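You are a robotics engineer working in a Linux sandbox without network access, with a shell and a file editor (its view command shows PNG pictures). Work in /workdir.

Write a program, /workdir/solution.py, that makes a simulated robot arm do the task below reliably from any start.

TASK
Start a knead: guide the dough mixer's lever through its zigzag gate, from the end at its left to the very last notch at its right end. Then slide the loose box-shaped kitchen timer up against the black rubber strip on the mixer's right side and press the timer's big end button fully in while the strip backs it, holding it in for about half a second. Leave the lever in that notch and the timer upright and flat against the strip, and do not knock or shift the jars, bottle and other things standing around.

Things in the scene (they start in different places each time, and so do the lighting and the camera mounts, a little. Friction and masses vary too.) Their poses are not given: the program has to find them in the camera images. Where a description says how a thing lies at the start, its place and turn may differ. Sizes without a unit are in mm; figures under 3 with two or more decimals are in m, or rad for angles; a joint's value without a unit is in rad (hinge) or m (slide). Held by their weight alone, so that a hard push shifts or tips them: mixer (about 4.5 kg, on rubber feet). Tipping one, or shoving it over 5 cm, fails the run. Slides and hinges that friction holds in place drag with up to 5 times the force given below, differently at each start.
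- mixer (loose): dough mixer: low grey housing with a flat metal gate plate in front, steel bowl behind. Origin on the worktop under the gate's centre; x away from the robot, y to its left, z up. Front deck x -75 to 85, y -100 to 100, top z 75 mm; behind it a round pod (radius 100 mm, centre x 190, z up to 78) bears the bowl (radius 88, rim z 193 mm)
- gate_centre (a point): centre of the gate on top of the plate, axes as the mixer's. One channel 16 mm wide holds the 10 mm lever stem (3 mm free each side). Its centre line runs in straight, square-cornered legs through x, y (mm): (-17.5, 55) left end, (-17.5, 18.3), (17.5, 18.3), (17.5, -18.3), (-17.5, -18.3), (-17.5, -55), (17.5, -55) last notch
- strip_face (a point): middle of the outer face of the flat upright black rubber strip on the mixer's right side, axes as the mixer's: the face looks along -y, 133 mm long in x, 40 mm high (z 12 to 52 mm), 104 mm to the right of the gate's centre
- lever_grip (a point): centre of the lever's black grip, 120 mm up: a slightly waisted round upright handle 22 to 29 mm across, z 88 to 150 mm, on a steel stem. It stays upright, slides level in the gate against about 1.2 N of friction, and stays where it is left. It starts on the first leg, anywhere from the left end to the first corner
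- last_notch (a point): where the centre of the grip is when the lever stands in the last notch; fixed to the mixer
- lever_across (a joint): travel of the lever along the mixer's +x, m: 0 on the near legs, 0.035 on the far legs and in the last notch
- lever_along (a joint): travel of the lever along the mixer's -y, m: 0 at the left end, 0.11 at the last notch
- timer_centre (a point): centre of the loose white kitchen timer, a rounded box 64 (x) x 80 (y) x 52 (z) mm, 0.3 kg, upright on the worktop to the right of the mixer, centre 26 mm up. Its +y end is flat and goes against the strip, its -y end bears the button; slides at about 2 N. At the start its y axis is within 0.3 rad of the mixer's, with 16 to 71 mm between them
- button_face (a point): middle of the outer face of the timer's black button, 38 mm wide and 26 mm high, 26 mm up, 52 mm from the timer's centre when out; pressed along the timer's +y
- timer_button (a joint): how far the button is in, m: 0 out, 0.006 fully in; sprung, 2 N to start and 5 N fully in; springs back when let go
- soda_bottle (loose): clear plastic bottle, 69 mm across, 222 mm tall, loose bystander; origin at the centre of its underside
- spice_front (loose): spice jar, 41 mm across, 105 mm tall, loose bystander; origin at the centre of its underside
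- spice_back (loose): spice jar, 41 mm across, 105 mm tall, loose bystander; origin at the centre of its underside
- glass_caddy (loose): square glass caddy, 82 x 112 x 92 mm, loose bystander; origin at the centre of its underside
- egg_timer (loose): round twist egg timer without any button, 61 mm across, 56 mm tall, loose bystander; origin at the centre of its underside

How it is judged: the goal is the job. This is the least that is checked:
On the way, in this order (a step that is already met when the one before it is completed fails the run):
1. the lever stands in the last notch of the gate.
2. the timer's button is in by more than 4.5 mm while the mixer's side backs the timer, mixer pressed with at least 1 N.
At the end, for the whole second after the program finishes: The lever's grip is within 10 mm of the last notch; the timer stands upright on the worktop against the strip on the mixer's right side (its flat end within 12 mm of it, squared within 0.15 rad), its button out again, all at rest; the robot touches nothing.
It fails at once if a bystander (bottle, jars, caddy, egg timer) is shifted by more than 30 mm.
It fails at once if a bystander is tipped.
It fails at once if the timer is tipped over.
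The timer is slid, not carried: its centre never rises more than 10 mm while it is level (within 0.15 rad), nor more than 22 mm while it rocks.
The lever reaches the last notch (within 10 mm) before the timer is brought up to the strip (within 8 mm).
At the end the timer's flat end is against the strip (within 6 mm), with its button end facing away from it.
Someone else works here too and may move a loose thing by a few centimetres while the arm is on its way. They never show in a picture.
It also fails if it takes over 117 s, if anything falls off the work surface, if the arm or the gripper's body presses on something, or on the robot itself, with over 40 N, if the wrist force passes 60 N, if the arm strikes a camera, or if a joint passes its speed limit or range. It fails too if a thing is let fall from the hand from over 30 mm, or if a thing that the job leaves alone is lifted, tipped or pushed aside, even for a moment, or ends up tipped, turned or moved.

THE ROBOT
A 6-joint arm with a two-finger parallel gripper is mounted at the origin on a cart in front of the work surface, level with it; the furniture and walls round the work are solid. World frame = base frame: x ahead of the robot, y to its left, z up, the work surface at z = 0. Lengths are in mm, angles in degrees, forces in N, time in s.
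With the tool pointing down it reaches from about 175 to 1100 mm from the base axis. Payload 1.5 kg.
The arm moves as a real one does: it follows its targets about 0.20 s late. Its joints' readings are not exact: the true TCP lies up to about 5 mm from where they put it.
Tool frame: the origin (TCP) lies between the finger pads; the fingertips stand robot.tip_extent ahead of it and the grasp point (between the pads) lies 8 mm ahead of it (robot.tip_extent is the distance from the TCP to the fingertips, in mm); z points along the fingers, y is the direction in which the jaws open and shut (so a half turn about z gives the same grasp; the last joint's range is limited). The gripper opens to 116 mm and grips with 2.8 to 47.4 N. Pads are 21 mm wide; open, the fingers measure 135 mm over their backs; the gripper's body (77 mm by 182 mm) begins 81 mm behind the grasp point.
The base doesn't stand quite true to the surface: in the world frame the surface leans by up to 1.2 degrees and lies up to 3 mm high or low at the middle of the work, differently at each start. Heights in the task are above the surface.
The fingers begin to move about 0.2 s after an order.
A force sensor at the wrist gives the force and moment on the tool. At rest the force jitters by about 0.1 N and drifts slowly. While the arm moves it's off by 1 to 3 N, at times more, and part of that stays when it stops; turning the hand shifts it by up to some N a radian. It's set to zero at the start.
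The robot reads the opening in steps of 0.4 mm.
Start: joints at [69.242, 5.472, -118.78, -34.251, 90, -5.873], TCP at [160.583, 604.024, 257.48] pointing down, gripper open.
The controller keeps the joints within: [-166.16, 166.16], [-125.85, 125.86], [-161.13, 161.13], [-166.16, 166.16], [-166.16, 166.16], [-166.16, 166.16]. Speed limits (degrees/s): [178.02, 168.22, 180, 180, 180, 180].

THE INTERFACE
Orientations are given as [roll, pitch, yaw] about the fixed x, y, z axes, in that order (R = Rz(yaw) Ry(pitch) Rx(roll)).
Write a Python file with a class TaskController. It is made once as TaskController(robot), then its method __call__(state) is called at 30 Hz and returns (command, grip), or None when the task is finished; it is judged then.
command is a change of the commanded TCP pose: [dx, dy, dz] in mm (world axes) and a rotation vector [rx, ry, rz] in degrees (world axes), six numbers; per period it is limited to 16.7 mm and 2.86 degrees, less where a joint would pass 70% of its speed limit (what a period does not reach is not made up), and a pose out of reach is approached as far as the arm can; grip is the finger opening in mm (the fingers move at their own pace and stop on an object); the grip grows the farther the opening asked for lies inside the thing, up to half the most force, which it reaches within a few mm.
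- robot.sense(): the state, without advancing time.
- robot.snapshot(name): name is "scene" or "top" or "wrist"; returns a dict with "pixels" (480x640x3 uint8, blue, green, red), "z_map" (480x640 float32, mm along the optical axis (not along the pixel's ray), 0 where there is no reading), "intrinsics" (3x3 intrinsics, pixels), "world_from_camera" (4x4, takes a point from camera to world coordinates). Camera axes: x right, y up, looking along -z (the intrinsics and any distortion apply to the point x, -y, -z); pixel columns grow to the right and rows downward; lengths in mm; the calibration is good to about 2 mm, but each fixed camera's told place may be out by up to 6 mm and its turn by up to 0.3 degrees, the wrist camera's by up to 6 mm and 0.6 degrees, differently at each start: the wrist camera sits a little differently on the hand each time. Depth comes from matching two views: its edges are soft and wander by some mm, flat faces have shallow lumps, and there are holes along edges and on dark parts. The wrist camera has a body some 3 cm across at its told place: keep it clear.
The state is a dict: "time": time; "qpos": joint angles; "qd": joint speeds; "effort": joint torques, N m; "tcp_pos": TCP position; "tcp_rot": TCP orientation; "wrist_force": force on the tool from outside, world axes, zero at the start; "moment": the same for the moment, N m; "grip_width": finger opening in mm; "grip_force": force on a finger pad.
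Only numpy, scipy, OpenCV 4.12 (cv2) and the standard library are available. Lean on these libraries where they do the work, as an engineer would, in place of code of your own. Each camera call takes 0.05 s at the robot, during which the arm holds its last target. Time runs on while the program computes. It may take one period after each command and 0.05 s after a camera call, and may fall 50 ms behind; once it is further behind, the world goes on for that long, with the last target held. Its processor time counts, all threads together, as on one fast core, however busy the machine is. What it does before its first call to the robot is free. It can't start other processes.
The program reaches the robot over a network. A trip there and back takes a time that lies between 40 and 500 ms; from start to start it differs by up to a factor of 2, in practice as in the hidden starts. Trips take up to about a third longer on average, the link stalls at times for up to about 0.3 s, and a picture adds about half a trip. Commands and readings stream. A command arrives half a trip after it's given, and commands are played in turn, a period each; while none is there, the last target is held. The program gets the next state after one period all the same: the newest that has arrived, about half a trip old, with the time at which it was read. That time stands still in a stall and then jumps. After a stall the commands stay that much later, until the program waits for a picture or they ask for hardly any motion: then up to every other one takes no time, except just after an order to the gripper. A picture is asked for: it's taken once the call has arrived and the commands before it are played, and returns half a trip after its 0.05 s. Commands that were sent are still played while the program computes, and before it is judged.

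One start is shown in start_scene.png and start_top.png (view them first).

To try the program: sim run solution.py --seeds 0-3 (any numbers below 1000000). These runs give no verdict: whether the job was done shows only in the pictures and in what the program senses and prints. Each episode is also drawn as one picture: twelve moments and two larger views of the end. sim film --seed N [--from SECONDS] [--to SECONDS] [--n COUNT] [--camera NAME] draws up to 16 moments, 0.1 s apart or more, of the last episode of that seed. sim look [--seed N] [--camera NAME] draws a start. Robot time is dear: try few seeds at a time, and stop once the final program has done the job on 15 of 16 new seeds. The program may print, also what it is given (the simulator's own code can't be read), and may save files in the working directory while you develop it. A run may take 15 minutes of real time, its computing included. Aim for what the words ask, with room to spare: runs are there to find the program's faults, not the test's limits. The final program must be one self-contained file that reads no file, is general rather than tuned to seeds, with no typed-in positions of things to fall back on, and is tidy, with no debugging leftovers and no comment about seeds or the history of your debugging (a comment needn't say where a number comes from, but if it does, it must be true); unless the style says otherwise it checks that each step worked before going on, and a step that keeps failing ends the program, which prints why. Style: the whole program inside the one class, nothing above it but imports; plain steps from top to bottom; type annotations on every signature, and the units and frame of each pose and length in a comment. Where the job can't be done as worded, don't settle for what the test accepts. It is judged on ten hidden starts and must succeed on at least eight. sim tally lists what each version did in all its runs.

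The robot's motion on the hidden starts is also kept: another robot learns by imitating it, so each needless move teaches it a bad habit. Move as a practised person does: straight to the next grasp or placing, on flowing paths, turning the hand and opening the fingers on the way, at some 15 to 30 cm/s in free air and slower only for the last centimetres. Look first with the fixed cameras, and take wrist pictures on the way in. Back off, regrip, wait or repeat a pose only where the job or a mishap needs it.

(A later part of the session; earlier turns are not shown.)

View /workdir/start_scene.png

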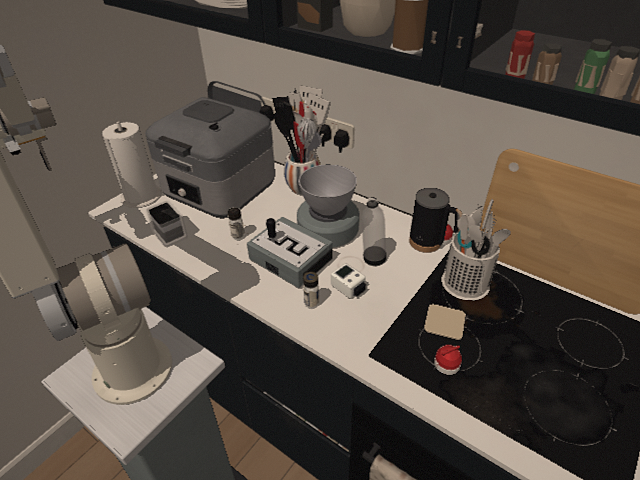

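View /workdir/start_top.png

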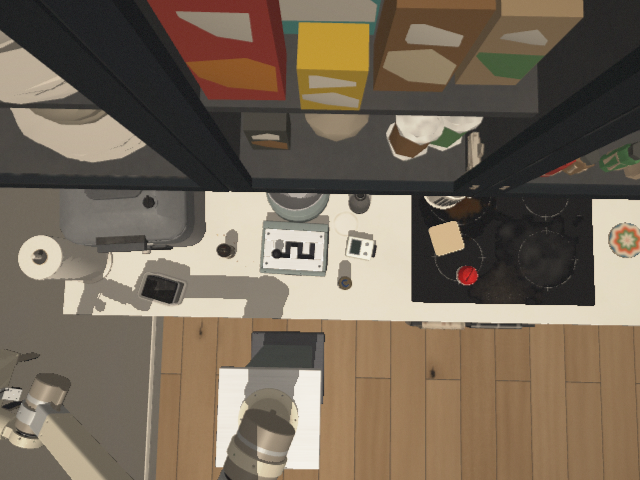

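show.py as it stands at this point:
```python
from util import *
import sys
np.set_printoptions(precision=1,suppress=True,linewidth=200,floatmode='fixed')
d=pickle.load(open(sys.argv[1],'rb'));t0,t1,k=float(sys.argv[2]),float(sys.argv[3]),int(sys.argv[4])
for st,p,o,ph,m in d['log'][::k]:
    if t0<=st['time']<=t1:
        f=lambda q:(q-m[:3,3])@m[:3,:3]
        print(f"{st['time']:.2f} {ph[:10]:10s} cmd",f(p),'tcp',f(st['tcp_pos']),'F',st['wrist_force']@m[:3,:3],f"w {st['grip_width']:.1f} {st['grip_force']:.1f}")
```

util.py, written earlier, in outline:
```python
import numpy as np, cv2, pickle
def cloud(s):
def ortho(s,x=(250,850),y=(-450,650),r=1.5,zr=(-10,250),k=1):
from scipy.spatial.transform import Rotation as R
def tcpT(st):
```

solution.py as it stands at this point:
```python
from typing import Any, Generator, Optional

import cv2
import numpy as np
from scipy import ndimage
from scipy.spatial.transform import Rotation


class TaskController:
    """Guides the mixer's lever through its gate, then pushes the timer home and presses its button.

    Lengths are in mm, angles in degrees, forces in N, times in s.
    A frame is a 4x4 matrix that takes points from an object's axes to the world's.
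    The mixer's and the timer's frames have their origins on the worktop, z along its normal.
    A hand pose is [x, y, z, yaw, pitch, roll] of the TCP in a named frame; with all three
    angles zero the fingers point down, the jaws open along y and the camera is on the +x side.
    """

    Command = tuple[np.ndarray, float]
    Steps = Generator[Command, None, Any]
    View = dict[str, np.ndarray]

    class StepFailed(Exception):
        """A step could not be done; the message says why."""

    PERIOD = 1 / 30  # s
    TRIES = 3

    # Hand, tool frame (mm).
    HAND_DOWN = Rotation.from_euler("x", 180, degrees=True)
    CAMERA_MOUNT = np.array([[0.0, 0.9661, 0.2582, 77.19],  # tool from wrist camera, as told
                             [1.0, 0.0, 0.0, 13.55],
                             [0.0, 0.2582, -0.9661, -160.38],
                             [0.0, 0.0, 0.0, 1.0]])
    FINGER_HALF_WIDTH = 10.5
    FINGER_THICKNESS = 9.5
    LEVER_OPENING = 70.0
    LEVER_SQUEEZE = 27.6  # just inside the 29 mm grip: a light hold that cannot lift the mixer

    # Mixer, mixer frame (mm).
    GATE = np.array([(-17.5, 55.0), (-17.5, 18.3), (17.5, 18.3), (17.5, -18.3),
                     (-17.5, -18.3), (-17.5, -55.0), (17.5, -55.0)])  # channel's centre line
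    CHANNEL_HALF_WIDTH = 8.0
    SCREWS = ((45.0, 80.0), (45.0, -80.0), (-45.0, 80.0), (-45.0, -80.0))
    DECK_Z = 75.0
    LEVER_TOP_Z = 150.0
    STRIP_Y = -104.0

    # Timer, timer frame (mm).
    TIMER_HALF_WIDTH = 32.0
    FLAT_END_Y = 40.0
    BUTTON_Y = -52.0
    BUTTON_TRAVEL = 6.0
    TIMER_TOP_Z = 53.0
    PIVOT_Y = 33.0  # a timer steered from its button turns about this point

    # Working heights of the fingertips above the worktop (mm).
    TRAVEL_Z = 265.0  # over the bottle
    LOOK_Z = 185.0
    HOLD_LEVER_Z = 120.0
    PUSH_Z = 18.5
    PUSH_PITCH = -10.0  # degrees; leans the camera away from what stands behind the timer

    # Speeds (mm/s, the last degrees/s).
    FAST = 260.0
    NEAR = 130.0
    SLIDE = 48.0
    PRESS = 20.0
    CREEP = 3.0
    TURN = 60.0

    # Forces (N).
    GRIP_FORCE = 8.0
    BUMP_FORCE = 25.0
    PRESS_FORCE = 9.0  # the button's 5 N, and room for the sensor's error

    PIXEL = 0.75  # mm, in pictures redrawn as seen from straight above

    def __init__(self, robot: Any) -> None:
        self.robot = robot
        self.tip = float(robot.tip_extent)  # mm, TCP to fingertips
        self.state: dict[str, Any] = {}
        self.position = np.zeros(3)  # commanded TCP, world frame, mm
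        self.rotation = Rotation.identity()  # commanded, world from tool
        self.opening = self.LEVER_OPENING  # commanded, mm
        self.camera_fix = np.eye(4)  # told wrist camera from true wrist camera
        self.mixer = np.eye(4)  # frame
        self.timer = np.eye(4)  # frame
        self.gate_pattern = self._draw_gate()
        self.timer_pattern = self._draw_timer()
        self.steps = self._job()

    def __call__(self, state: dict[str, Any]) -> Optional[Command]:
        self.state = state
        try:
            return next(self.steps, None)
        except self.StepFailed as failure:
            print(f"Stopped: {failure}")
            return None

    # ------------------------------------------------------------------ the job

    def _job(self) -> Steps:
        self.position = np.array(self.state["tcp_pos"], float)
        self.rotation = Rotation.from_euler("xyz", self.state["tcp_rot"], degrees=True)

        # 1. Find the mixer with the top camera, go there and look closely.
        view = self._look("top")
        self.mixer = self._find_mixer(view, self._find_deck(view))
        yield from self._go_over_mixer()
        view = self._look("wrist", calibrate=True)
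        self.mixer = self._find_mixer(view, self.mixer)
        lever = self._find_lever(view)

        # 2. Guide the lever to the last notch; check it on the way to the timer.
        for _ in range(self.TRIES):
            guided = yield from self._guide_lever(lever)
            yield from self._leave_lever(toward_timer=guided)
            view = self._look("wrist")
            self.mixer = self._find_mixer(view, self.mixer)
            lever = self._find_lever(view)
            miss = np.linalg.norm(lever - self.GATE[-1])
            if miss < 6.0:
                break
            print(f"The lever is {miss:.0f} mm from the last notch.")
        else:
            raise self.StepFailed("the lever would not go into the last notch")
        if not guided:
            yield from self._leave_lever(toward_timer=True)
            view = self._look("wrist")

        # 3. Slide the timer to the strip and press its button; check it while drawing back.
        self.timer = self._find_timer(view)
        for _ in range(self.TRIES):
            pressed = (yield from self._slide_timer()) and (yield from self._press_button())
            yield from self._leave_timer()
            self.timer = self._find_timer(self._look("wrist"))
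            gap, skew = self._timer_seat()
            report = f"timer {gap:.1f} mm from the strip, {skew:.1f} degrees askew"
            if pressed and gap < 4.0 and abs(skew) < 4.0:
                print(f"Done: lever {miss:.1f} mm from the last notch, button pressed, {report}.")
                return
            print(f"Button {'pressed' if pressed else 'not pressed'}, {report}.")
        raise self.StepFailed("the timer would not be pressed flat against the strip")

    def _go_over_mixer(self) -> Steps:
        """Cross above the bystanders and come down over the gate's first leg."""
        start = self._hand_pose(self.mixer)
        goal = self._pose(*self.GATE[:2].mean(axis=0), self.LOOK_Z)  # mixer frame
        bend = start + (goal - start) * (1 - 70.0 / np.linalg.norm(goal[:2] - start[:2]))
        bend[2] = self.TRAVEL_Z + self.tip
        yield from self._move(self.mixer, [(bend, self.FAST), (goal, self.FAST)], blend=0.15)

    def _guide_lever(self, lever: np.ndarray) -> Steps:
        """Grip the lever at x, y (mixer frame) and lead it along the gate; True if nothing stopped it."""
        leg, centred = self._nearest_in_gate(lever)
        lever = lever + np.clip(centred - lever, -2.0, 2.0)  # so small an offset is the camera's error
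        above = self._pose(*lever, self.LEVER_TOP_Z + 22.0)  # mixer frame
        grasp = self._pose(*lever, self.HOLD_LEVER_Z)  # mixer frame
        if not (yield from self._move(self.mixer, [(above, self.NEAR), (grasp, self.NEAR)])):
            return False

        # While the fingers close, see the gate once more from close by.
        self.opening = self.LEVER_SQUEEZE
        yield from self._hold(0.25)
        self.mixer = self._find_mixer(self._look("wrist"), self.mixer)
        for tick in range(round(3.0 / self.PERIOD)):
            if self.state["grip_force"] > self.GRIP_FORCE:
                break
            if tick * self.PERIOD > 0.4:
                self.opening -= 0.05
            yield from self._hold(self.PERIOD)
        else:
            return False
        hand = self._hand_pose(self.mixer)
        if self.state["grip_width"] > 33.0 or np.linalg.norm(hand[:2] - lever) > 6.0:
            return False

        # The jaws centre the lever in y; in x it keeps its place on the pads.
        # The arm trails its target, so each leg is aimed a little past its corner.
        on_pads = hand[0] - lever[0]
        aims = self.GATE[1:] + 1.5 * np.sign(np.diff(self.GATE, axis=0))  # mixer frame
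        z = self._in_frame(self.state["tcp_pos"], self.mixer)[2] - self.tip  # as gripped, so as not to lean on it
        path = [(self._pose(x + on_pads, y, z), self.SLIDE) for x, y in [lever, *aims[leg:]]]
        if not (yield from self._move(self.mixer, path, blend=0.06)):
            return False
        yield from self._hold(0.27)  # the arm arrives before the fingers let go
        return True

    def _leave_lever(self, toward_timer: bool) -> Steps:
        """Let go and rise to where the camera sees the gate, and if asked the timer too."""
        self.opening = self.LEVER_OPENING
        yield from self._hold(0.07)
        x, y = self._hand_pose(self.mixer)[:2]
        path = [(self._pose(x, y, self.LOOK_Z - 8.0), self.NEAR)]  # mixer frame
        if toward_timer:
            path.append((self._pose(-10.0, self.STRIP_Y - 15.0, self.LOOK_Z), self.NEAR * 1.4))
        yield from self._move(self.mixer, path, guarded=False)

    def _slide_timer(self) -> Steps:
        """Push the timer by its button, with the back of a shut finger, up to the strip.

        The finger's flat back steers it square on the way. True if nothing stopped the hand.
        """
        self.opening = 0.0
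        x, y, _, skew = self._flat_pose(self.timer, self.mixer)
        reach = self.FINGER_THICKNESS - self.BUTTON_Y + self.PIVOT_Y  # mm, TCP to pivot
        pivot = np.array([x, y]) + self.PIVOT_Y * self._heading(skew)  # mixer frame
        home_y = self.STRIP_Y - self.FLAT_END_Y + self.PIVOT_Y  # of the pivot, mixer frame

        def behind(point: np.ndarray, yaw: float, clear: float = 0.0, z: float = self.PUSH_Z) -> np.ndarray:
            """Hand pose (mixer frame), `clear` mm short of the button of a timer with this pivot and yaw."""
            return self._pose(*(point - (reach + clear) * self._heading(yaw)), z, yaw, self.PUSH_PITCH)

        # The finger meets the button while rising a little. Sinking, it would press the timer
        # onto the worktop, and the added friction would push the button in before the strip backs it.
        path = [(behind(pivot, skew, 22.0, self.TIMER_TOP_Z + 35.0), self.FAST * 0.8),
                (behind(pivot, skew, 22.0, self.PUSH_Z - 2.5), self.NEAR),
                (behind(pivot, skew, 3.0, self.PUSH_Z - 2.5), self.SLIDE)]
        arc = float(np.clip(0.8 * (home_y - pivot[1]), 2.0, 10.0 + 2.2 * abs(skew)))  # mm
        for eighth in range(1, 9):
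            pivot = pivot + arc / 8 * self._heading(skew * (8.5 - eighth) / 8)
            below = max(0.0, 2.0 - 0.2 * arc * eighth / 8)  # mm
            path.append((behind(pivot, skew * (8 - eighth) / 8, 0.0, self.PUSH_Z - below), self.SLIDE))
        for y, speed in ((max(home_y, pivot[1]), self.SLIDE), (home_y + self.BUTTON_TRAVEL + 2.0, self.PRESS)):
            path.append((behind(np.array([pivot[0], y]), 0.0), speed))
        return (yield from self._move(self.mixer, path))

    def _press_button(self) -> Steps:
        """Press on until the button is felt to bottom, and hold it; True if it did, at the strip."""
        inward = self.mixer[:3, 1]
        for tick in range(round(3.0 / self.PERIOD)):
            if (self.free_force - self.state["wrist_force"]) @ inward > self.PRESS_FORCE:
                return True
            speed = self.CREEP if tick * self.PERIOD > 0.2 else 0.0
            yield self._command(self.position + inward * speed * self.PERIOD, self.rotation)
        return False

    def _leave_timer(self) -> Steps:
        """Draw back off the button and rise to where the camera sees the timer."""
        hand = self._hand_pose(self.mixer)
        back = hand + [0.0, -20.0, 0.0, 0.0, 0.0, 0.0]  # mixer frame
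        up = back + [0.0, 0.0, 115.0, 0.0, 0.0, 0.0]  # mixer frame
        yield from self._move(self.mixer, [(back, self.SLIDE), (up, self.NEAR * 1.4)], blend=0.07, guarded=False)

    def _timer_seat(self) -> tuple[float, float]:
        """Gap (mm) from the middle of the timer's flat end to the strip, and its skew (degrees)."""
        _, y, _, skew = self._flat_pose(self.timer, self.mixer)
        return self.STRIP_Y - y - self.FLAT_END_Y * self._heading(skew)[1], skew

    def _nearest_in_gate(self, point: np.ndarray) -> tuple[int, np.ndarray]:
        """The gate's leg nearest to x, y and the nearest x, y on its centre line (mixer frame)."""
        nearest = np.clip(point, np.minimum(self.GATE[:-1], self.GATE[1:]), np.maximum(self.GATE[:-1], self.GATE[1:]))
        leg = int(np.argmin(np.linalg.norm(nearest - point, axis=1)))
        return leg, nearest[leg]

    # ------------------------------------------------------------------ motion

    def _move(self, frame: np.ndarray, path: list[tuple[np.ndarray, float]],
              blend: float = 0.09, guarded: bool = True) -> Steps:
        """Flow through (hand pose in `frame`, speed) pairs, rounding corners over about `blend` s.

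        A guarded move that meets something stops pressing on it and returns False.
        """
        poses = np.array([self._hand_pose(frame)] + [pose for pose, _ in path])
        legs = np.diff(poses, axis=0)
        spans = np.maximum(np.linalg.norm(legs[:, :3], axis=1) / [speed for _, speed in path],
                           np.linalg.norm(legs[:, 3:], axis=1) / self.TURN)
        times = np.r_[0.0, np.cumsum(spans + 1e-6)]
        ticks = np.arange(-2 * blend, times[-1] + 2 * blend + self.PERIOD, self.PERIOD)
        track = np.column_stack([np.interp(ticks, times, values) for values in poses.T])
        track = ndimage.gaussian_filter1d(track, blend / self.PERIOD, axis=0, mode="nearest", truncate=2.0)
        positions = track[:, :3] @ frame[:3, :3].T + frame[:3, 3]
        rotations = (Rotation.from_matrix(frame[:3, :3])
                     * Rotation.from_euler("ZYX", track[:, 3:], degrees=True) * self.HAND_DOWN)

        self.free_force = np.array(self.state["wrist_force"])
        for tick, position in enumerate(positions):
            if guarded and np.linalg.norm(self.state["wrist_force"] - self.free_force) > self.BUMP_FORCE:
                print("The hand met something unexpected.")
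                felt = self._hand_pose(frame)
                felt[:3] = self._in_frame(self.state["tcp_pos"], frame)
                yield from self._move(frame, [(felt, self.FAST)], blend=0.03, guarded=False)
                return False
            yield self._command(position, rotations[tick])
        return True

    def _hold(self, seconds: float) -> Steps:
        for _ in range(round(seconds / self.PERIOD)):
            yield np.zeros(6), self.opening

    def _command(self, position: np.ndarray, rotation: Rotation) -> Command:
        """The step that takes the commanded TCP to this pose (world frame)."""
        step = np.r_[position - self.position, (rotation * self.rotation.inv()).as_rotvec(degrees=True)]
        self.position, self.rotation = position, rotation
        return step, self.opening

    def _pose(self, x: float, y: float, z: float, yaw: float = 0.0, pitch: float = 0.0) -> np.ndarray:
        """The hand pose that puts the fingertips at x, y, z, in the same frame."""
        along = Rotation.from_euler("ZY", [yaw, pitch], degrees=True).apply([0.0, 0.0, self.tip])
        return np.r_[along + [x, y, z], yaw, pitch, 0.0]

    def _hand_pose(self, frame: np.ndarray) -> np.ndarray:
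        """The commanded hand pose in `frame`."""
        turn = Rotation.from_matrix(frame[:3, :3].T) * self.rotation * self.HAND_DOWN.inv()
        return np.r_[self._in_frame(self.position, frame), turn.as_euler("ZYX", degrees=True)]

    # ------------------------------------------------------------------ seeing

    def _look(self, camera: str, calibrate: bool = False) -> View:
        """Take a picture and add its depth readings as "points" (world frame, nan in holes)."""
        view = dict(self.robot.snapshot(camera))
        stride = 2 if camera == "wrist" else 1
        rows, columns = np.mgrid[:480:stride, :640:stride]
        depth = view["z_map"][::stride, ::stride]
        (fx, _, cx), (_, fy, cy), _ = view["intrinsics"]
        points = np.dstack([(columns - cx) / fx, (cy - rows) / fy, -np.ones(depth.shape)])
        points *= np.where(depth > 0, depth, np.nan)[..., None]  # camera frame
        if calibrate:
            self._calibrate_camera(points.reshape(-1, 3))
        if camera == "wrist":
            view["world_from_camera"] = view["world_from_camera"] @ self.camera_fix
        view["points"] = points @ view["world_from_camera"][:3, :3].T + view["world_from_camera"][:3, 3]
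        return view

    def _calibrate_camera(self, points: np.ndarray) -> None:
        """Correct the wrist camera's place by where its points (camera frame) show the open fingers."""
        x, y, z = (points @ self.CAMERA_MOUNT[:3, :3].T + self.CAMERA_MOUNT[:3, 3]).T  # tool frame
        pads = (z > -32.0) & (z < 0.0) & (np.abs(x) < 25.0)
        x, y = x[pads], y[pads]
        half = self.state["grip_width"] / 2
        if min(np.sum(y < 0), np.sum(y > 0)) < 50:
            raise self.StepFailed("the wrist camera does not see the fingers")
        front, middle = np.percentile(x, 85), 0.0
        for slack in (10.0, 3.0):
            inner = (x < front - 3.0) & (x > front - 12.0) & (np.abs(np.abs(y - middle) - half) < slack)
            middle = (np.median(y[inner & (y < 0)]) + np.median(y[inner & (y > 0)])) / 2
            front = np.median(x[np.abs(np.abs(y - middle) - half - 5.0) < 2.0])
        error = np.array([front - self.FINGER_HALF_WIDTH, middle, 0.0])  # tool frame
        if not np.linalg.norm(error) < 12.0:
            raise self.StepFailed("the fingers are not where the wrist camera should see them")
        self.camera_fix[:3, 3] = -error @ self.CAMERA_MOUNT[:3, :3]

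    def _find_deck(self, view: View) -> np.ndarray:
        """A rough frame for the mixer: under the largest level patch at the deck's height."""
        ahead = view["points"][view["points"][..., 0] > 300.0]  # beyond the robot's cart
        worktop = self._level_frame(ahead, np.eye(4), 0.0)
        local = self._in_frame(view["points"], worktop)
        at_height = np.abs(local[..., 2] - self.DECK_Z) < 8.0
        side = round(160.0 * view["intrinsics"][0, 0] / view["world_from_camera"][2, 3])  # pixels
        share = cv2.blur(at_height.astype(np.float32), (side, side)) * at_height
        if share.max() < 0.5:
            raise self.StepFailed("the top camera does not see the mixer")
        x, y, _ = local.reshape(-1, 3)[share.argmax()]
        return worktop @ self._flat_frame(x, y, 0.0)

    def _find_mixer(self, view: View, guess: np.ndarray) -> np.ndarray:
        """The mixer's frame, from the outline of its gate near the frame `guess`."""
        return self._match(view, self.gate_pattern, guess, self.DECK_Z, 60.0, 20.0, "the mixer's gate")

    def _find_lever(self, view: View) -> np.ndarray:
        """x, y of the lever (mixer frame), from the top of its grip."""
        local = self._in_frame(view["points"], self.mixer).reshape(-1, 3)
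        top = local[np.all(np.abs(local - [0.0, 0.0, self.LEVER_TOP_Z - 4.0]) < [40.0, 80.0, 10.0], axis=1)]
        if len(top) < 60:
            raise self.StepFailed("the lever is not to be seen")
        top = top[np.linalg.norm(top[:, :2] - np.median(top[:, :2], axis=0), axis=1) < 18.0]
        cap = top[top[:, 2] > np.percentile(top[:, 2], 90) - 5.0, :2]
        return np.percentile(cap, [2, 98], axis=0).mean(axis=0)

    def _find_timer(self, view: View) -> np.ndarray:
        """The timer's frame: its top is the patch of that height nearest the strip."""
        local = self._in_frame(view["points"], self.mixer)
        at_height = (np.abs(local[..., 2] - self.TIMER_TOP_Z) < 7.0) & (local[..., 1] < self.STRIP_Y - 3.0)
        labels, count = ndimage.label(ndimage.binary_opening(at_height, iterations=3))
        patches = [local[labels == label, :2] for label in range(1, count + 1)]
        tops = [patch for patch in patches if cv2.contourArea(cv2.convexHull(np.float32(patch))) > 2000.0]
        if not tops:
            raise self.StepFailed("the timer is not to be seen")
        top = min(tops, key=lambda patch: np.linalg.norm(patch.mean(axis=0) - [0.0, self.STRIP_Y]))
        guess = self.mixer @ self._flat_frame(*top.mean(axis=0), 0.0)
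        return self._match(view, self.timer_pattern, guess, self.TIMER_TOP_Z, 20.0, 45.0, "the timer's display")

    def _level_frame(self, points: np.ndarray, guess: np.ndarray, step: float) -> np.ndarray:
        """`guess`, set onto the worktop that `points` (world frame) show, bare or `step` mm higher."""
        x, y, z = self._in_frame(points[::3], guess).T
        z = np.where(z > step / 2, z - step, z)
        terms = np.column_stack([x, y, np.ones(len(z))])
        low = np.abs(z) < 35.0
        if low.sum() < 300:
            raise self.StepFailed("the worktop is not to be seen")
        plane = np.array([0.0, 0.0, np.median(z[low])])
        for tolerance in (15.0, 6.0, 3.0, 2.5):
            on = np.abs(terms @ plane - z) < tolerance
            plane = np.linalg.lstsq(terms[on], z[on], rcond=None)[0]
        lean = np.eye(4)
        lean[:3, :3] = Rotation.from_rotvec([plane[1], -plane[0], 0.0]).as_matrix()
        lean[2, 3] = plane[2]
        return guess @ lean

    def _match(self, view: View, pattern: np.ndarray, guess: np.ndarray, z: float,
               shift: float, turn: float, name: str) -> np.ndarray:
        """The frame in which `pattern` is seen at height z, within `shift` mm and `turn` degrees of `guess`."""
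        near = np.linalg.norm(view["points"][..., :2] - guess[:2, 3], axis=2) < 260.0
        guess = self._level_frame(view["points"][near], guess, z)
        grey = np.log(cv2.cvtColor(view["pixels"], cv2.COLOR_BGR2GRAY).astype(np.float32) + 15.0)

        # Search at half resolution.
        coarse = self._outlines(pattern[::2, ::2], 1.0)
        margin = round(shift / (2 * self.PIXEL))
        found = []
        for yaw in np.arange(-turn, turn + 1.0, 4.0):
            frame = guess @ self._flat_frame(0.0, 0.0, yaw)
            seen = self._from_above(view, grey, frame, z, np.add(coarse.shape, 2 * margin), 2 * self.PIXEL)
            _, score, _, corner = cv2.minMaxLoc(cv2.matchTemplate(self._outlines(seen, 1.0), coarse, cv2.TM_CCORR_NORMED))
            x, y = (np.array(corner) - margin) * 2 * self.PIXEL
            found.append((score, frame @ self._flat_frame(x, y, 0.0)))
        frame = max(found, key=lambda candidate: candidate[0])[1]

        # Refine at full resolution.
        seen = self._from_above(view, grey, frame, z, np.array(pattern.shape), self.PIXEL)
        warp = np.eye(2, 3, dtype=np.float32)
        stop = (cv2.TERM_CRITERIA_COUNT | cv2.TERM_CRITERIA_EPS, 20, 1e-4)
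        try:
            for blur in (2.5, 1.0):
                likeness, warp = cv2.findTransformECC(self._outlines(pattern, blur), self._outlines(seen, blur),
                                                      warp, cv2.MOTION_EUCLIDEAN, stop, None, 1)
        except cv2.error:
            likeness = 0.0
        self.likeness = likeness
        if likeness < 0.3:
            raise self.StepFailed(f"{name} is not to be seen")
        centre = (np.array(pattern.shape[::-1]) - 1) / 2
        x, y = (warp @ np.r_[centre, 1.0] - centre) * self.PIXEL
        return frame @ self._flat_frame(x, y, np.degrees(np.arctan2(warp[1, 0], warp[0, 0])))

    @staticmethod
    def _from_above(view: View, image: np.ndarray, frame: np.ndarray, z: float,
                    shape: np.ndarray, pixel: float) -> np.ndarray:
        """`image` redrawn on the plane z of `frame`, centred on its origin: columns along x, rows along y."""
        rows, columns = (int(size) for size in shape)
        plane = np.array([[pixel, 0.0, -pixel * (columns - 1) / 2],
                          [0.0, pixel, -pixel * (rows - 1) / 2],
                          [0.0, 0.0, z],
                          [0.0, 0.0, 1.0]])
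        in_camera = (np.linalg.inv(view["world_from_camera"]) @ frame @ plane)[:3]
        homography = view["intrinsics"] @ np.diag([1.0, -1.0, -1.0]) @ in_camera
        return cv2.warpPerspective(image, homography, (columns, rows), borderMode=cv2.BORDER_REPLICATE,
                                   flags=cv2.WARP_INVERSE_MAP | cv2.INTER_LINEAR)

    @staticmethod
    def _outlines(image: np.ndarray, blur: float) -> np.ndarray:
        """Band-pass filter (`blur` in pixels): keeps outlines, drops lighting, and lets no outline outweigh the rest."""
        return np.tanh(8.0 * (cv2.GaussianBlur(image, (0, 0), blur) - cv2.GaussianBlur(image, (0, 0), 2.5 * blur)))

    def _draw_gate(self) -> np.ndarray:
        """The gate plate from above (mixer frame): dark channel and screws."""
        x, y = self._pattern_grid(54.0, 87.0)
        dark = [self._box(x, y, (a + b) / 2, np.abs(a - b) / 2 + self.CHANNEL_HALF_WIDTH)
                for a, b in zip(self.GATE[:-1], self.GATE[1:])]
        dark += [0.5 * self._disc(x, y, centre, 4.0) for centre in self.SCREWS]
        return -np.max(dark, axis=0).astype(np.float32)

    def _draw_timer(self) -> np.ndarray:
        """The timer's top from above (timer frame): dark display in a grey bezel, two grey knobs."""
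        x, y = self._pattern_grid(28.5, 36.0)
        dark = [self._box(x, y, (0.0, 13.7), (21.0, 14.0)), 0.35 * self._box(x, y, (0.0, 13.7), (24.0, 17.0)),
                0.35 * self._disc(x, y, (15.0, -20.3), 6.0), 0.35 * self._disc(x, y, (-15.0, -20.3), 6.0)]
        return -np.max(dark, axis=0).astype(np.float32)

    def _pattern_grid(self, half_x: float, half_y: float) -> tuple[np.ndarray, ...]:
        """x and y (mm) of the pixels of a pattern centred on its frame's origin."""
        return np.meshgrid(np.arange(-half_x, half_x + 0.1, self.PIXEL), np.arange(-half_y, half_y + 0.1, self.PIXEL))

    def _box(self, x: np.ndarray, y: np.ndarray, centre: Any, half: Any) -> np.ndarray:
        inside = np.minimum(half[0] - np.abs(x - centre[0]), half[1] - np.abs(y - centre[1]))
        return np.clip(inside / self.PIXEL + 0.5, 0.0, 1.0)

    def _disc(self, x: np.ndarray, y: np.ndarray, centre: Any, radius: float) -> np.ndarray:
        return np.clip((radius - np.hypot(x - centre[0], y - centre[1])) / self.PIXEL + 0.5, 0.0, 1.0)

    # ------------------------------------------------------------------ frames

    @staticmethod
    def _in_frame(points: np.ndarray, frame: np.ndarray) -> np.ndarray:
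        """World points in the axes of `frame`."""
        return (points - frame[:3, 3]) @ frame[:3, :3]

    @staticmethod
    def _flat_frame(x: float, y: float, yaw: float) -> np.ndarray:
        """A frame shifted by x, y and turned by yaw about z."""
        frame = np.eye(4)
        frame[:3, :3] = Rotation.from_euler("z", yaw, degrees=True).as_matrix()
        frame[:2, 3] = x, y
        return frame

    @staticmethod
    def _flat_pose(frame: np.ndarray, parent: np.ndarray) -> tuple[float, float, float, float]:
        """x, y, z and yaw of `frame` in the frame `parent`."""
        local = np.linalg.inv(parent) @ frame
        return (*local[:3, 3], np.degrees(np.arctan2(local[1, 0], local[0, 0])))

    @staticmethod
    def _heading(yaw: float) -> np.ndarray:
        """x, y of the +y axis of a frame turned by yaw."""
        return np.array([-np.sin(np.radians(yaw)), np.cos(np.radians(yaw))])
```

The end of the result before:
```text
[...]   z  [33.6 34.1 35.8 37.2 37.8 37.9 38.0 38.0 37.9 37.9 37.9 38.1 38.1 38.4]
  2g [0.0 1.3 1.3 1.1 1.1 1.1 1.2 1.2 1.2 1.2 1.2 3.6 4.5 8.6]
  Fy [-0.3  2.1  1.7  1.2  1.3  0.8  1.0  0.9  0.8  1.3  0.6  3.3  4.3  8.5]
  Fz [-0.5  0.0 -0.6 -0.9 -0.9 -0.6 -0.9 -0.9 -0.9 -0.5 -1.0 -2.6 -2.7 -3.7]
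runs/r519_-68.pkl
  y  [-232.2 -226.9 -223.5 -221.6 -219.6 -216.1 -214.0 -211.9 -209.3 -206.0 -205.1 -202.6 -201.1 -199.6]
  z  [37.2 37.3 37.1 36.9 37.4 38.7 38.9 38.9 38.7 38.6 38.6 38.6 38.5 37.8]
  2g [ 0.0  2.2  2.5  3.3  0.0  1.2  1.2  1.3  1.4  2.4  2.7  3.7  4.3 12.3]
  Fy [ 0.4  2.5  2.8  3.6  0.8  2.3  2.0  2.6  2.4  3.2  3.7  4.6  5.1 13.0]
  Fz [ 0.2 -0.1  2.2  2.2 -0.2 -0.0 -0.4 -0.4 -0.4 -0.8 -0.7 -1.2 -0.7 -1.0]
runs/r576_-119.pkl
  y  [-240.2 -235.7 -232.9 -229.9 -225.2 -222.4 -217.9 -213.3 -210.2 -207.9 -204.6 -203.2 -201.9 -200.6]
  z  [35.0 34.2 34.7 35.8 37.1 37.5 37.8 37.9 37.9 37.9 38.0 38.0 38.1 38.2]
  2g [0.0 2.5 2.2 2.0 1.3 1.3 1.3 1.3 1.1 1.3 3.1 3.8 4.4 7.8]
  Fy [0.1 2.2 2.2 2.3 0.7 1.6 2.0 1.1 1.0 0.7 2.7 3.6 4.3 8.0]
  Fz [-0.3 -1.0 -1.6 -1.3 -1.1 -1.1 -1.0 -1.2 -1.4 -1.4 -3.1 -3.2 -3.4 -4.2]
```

```bash
cd /workdir; python3 show.py runs/r519_-68.pkl 5.5 12.3 3;  python3 show.py runs/r505_-124.pkl 6 7 3; python3 show.py runs/r505_-124.pkl 11.3 12.6 3; python3 jt.py runs/r519_-68.pkl runs/r505_-124.pkl >/dev/null
```

View /workdir/pics/j.png

```text
5.97 _guide_lev cmd [-17.5  29.7 139.2] tcp [-16.9  29.6 140.9] F [-2.5 -1.7 -0.1] w 45.1 0.0
6.05 _guide_lev cmd [-17.5  29.7 139.2] tcp [-17.1  29.6 140.6] F [-2.3 -1.6 -0.2] w 34.4 0.0
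6.13 _guide_lev cmd [-17.5  29.7 139.2] tcp [-17.2  29.6 140.4] F [-2.5 -2.5  0.2] w 28.7 0.5
6.28 _guide_lev cmd [-17.5  29.5 139.4] tcp [-17.1  29.6 140.4] F [-2.9 -2.8  1.7] w 27.9 11.3
6.38 _guide_lev cmd [-17.5  27.8 140.1] tcp [-17.1  29.6 140.4] F [-2.8 -2.9  2.1] w 27.9 11.5
6.48 _guide_lev cmd [-17.5  23.7 140.4] tcp [-17.1  29.6 140.4] F [-2.8 -3.1  2.8] w 27.9 11.5
6.57 _guide_lev cmd [-17.1  19.3 140.4] tcp [-17.1  29.6 140.4] F [-3.0 -2.9  3.0] w 27.9 11.5
6.66 _guide_lev cmd [-14.5  17.2 140.4] tcp [-17.1  29.6 140.4] F [-3.0 -3.0  3.0] w 27.9 11.5
6.74 _guide_lev cmd [-10.0  17.1 140.4] tcp [-17.1  29.6 140.4] F [-2.9 -3.0  2.9] w 27.9 11.5
6.88 _guide_lev cmd [ -5.2  17.3 140.4] tcp [-17.2  28.6 140.3] F [-2.4  2.4  2.2] w 27.9 11.5
6.99 _guide_lev cmd [ -0.4  17.5 140.4] tcp [-17.7  24.6 140.3] F [-0.1  2.4  1.5] w 27.9 11.5
7.06 _guide_lev cmd [  4.4  17.7 140.4] tcp [-17.7  22.3 140.2] F [0.3 2.1 5.4] w 27.9 11.5
7.17 _guide_lev cmd [  9.2  17.9 140.4] tcp [-15.4  19.9 140.0] F [-6.8  2.0 11.2] w 27.9 11.5
7.27 _guide_lev cmd [ 14.0  18.1 140.4] tcp [-11.5  18.8 140.0] F [-6.9  2.2 10.4] w 27.9 11.5
7.39 _guide_lev cmd [ 17.8  17.2 140.4] tcp [ -5.9  17.2 140.0] F [-7.1  2.1 11.2] w 27.9 11.5
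7.49 _guide_lev cmd [ 18.8  13.7 140.4] tcp [ -1.3  16.0 140.0] F [-7.1  1.9 10.7] w 27.9 11.5
7.59 _guide_lev cmd [ 18.6   8.9 140.4] tcp [  3.4  15.8 140.0] F [-7.2  2.1 10.7] w 27.9 11.5
7.69 _guide_lev cmd [ 18.4   4.1 140.4] tcp [  8.1  15.8 139.9] F [-6.9  1.8 10.6] w 27.9 11.5
7.78 _guide_lev cmd [ 18.3  -0.7 140.4] tcp [ 12.1  15.5 139.9] F [-6.7  2.4 10.4] w 27.9 11.5
7.88 _guide_lev cmd [ 18.1  -5.5 140.4] tcp [ 15.0  14.7 139.9] F [-6.7  2.1 10.1] w 27.9 11.5
7.97 _guide_lev cmd [ 17.9 -10.3 140.4] tcp [ 16.3  13.8 139.9] F [-6.4  2.8 10.4] w 27.9 11.5
8.07 _guide_lev cmd [ 17.7 -15.0 140.4] tcp [ 16.5  10.4 139.9] F [-6.2  2.5 10.3] w 27.9 11.5
8.19 _guide_lev cmd [ 16.4 -18.7 140.4] tcp [ 16.4   5.1 139.9] F [-5.6  2.1  9.2] w 27.9 11.5
8.28 _guide_lev cmd [ 12.6 -19.6 140.4] tcp [ 16.3   0.7 139.9] F [-4.8  2.2  8.7] w 27.9 11.5
8.37 _guide_lev cmd [  7.8 -19.4 140.4] tcp [ 16.2  -3.2 139.9] F [-4.4  2.4  7.8] w 27.9 11.5
8.47 _guide_lev cmd [  3.0 -19.2 140.4] tcp [ 16.1  -8.4 139.9] F [-3.6  2.6  7.3] w 27.9 11.5
8.56 _guide_lev cmd [ -1.7 -19.0 140.4] tcp [ 15.8 -12.1 139.9] F [-2.0  2.3  5.9] w 27.9 11.5
8.68 _guide_lev cmd [ -6.5 -18.8 140.4] tcp [ 15.1 -16.1 139.9] F [1.7 2.5 4.4] w 27.9 11.5
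8.76 _guide_lev cmd [-11.3 -18.6 140.4] tcp [ 14.4 -17.9 140.1] F [1.9 2.5 0.3] w 27.9 11.5
8.89 _guide_lev cmd [-15.9 -18.6 140.4] tcp [  9.2 -18.5 140.0] F [2.4 2.1 3.8] w 27.9 11.5
8.99 _guide_lev cmd [-18.5 -20.7 140.4] tcp [  4.3 -18.4 140.0] F [2.1 0.9 3.7] w 27.9 11.5
9.08 _guide_lev cmd [-18.7 -25.0 140.4] tcp [ -0.3 -18.3 140.0] F [1.6 0.4 3.9] w 27.9 11.5
9.18 _guide_lev cmd [-18.5 -29.8 140.4] tcp [ -5.6 -18.2 140.1] F [1.9 0.4 2.5] w 27.9 11.5
9.28 _guide_lev cmd [-18.4 -34.6 140.4] tcp [-10.6 -18.1 140.2] F [ 1.8 -0.4  1.5] w 27.9 11.5
9.38 _guide_lev cmd [-18.2 -39.4 140.4] tcp [-15.4 -18.3 140.2] F [ 1.6  1.3 -0.1] w 27.9 11.5
9.49 _guide_lev cmd [-18.0 -44.2 140.4] tcp [-18.6 -20.5 140.2] F [1.3 2.7 0.3] w 27.9 11.5
9.59 _guide_lev cmd [-17.8 -49.0 140.4] tcp [-19.5 -24.3 140.1] F [1.3 2.5 0.4] w 27.9 11.5
9.68 _guide_lev cmd [-17.4 -53.6 140.4] tcp [-20.3 -28.1 140.2] F [ 4.8  2.5 -1.8] w 27.9 11.5
9.79 _guide_lev cmd [-15.0 -56.0 140.4] tcp [-21.0 -32.4 140.4] F [12.1  4.0 -6.3] w 27.9 11.6
9.88 _guide_lev cmd [-10.6 -56.2 140.4] tcp [-21.2 -36.0 140.5] F [14.0  4.7 -7.9] w 27.9 11.6
9.99 _guide_lev cmd [ -5.8 -56.0 140.4] tcp [-21.0 -41.1 140.5] F [11.9  4.4 -7.2] w 27.9 11.6
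10.05 _guide_lev cmd [ -1.0 -55.8 140.4] tcp [-20.9 -43.9 140.5] F [10.5  4.2 -6.2] w 27.9 11.6
10.18 _guide_lev cmd [  3.8 -55.6 140.4] tcp [-20.3 -49.6 140.3] F [ 4.6  2.6 -3.0] w 27.9 11.5
10.27 _guide_lev cmd [  8.6 -55.4 140.4] tcp [-19.0 -52.0 140.0] F [-1.2  2.2  0.6] w 27.9 11.5
10.38 _guide_lev cmd [ 13.4 -55.2 140.4] tcp [-15.1 -54.2 139.7] F [-6.7  2.5  4.8] w 27.9 11.5
10.48 _guide_lev cmd [ 17.4 -55.1 140.4] tcp [-10.5 -56.2 139.8] F [-6.8  2.4  3.7] w 27.9 11.5
10.58 _guide_lev cmd [ 18.9 -55.0 140.4] tcp [ -6.1 -57.3 139.7] F [-6.9  2.1  4.0] w 27.9 11.5
10.68 _guide_lev cmd [ 19.0 -55.0 140.4] tcp [ -1.4 -57.4 139.7] F [-7.0  1.8  3.8] w 27.9 11.5
10.76 _guide_lev cmd [ 19.0 -55.0 140.4] tcp [  2.1 -57.4 139.8] F [-7.0  1.7  4.2] w 27.9 11.5
10.88 _guide_lev cmd [ 19.0 -55.0 140.4] tcp [  8.0 -57.2 139.8] F [-6.6  1.4  3.8] w 27.9 11.5
10.99 _leave_lev cmd [ 19.0 -55.0 140.4] tcp [ 11.8 -57.2 139.8] F [-6.4  1.7  3.5] w 27.9 11.5
11.08 _leave_lev cmd [ 19.0 -55.0 140.7] tcp [ 13.3 -57.1 139.8] F [-6.7  1.5  3.6] w 27.9 11.5
11.18 _leave_lev cmd [ 19.0 -55.0 143.9] tcp [ 13.7 -57.2 139.8] F [-6.6  1.5  3.8] w 27.9 11.5
11.28 _leave_lev cmd [ 19.0 -55.0 152.4] tcp [ 13.9 -57.1 139.8] F [-6.6  1.4  3.5] w 27.9 11.5
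11.33 _leave_lev cmd [ 19.0 -55.0 164.7] tcp [ 13.9 -57.1 139.8] F [-6.7  1.4  3.5] w 27.9 11.5
11.45 _leave_lev cmd [ 19.0 -55.1 177.6] tcp [ 13.9 -57.2 139.8] F [-3.6 -0.9  0.2] w 30.2 0.5
11.56 _leave_lev cmd [ 17.8 -57.7 188.9] tcp [ 15.2 -57.4 140.9] F [-2.7 -2.1 -0.2] w 42.0 0.0
11.67 _leave_lev cmd [ 13.8 -66.6 196.0] tcp [ 16.1 -56.2 142.6] F [-3.1 -2.0 -1.4] w 56.2 0.0
11.77 _leave_lev cmd [  7.1 -81.2 199.3] tcp [ 16.8 -55.3 150.7] F [-2.2 -1.8 -1.0] w 67.2 0.0
11.82 _leave_lev cmd [ -0.2 -97.5 201.3] tcp [ 17.6 -55.1 158.3] F [-2.9 -1.8 -0.5] w 69.1 0.0
11.99 _leave_lev cmd [  -6.3 -110.9  203.0] tcp [ 18.9 -55.5 180.9] F [-2.2 -2.0  0.8] w 69.9 0.0
12.07 _leave_lev cmd [  -9.4 -117.6  203.8] tcp [ 18.0 -57.4 189.7] F [-2.4 -1.0  0.1] w 69.9 0.0
12.12 _leave_lev cmd [ -10.0 -119.0  204.0] tcp [ 16.8 -60.3 193.1] F [-2.3 -0.3 -0.6] w 69.9 0.0
6.25 _guide_lev cmd [-17.5  50.7 139.7] tcp [-17.1  51.1 141.1] F [2.2 2.5 0.2] w 35.1 0.0
6.38 _guide_lev cmd [-17.5  50.7 139.7] tcp [-17.2  51.2 141.1] F [2.3 5.2 1.4] w 28.3 5.0
6.47 _guide_lev cmd [-17.5  50.6 139.9] tcp [-17.1  51.3 141.0] F [2.0 4.9 3.5] w 27.9 11.0
6.53 _guide_lev cmd [-17.5  49.2 140.7] tcp [-17.0  51.3 141.0] F [1.4 5.0 5.2] w 27.9 11.4
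6.66 _guide_lev cmd [-17.5  45.2 141.1] tcp [-16.9  51.3 140.9] F [1.1 5.1 6.1] w 27.9 11.5
6.73 _guide_lev cmd [-17.5  40.4 141.1] tcp [-16.9  51.3 141.0] F [1.1 5.2 6.2] w 27.9 11.5
6.78 _guide_lev cmd [-17.5  35.6 141.1] tcp [-16.9  51.3 140.9] F [1.0 5.2 6.2] w 27.9 11.5
6.97 _guide_lev cmd [-17.5  30.8 141.1] tcp [-16.9  51.3 140.9] F [1.0 5.2 6.2] w 27.9 11.5
11.38 _guide_lev cmd [ 19.0 -55.0 141.1] tcp [ -3.3 -55.7 139.9] F [-1.6  6.2  8.2] w 27.9 11.5
11.45 _guide_lev cmd [ 19.0 -55.0 141.1] tcp [  0.3 -55.7 139.9] F [-1.8  6.8  8.4] w 27.9 11.5
11.54 _leave_lev cmd [ 19.0 -55.0 141.1] tcp [  4.6 -55.6 139.9] F [-1.8  6.2  8.0] w 27.9 11.5
11.62 _leave_lev cmd [ 19.0 -55.0 141.1] tcp [  8.5 -55.5 140.0] F [-1.9  6.1  7.8] w 27.9 11.5
11.72 _leave_lev cmd [ 19.0 -55.0 143.0] tcp [ 12.0 -55.4 140.0] F [-1.6  6.1  8.0] w 27.9 11.5
11.82 _leave_lev cmd [ 19.0 -55.0 149.7] tcp [ 14.1 -55.4 140.0] F [-1.6  5.8  7.8] w 27.9 11.5
11.96 _leave_lev cmd [ 19.0 -55.0 161.1] tcp [ 14.7 -55.4 140.0] F [-1.7  5.5  7.9] w 27.9 11.5
12.07 _leave_lev cmd [ 19.0 -55.0 174.0] tcp [ 14.6 -55.3 139.8] F [1.1 4.6 1.0] w 29.4 1.1
12.18 _leave_lev cmd [ 18.3 -56.4 186.1] tcp [ 14.4 -55.7 139.8] F [ 2.3  2.2 -0.2] w 40.1 0.0
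12.27 _leave_lev cmd [ 15.2 -63.3 194.5] tcp [ 15.0 -55.3 140.6] F [ 2.4  2.1 -0.6] w 51.6 0.0
12.38 _leave_lev cmd [  9.1 -76.7 198.6] tcp [ 16.1 -54.8 147.9] F [ 2.3  2.1 -0.8] w 65.7 0.0
12.47 _leave_lev cmd [  1.8 -93.0 200.7] tcp [ 17.6 -54.8 159.9] F [2.8 2.8 0.1] w 69.5 0.0
12.53 _leave_lev cmd [  -4.8 -107.6  202.6] tcp [ 18.4 -55.0 169.5] F [2.7 2.0 0.1] w 69.9 0.0
12.60 _leave_lev cmd [  -8.8 -116.4  203.7] tcp [ 18.8 -55.1 178.3] F [ 2.4  2.8 -0.0] w 69.9 0.0
```

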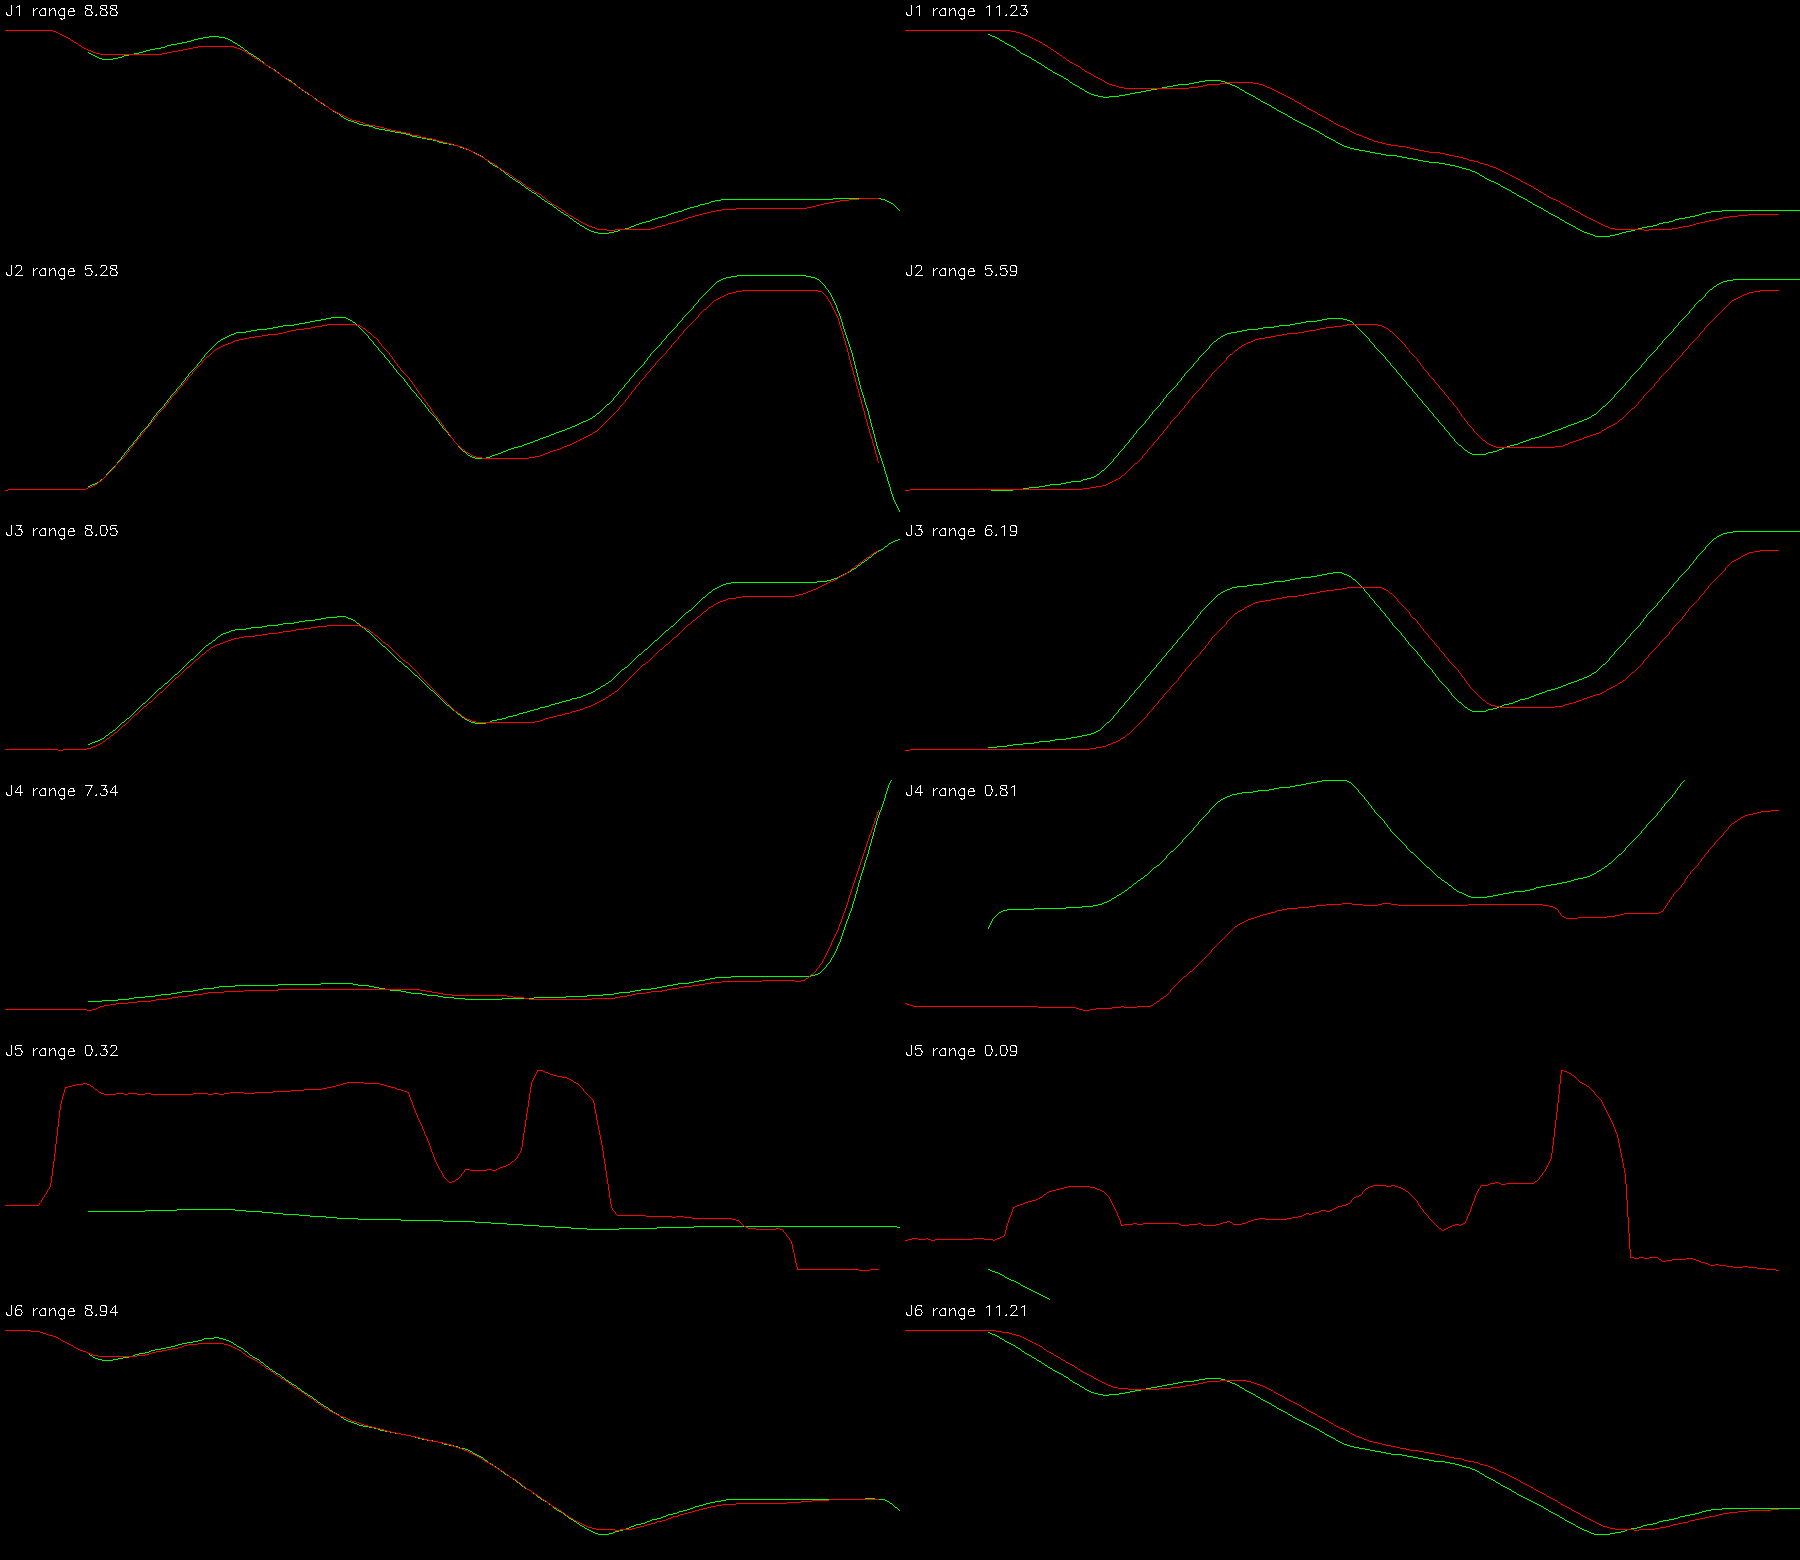

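```bash
cd /workdir; python3 - <<'E'
s=open('solution.py').read()
def rep(a,b,n=1):
    global s
    assert s.count(a)==n,a
    s=s.replace(a,b)
rep("""        z = self._in_frame(self.state["tcp_pos"], self.mixer)[2] - self.tip  # as gripped, so as not to lean on it
""","""        aims[-1, 0] += 2.0  # well into the notch
        z = (hand[2] + self._in_frame(self.state["tcp_pos"], self.mixer)[2]) / 2 - self.tip  # mm, as gripped
""")
rep("self.PUSH_Z - 2.5","self.PUSH_Z - 1.8",2)
rep("max(0.0, 2.0 - 0.2 * arc * eighth / 8)","max(0.0, 1.5 - 0.15 * arc * eighth / 8)")
rep("""        for y, speed in ((max(home_y, pivot[1]), self.SLIDE), (home_y + self.BUTTON_TRAVEL + 2.0, self.PRESS)):
            path.append((behind(np.array([pivot[0], y]), 0.0), speed))
""","""        seated = np.array([pivot[0], max(home_y, pivot[1])])  # pivot, mixer frame
        path.append((behind(seated, 0.0), self.SLIDE))
        # At the strip it sinks again, to keep the timer down, and drives the button to its stop.
        seated = np.array([pivot[0], home_y])
        path.append((behind(seated, 0.0, -self.BUTTON_TRAVEL - 2.0, self.PUSH_Z - 2.5), self.PRESS))
""")
rep("gap < 4.0","gap < 4.5")
open('solution.py','w').write(s)
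E
cat > stress.py <<'E'
from util import *
import glob
from solution import TaskController as TC
class Rb:
    tip_extent=19
    def snapshot(s,n): return dict(s.v)
rng=np.random.default_rng(0)
for f in sorted(glob.glob('runs/*')):
    d=pickle.load(open(f,'rb'));r=Rb();c=TC(r);ms=[e[1] for e in d['ev'] if e[0]=='mixer']
    for k,m in enumerate(ms):
        r.v=d['views'][k];v=c._look('top' if k==0 else 'wrist');E=[];lk=[]
        for i in range(10):
            g=m@c._flat_frame(*rng.uniform(-40,40,2),rng.uniform(-12,12))
            try: E.append(np.abs(c._flat_pose(c._find_mixer(v,g),m)));lk.append(c.likeness)
            except Exception as e: E.append([99]*4)
        try: c._find_mixer(v,m@c._flat_frame(-10,-110,0))
        except Exception: pass
        print(f,k,np.max(E,0).round(2),round(min(lk),2),'false',round(c.likeness,2))
E
python3 stress.py
```

```text
runs/r490_-21.pkl 0 [0.18 0.1  0.25 0.04] 0.61 false 0.17
runs/r490_-21.pkl 1 [0.03 0.01 0.01 0.01] 0.69 false 0.22
runs/r490_-21.pkl 2 [0.02 0.03 0.01 0.06] 0.64 false 0.35
runs/r490_-21.pkl 3 [0.03 0.05 0.04 0.02] 0.52 false 0.12
runs/r505_-124.pkl 0 [0.38 0.23 0.17 0.01] 0.67 false 0.18
runs/r505_-124.pkl 1 [0.01 0.01 0.01 0.01] 0.72 false 0.26
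runs/r505_-124.pkl 2 [0.02 0.01 0.   0.02] 0.66 false 0.23
runs/r505_-124.pkl 3 [0.02 0.03 0.03 0.02] 0.51 false 0.13
runs/r519_-68.pkl 0 [0.16 0.14 0.2  0.02] 0.63 false 0.19
runs/r519_-68.pkl 1 [0.02 0.01 0.   0.02] 0.81 false 0.26
runs/r519_-68.pkl 2 [0.03 0.01 0.01 0.01] 0.73 false 0.26
runs/r519_-68.pkl 3 [0.02 0.04 0.02 0.02] 0.67 false 0.13
runs/r576_-119.pkl 0 [0.13 0.22 0.2  0.01] 0.68 false 0.2
runs/r576_-119.pkl 1 [0.03 0.02 0.01 0.05] 0.79 false 0.25
runs/r576_-119.pkl 2 [0.01 0.01 0.   0.02] 0.74 false 0.23
runs/r576_-119.pkl 3 [0.04 0.01 0.02 0.02] 0.61 false 0.1
```

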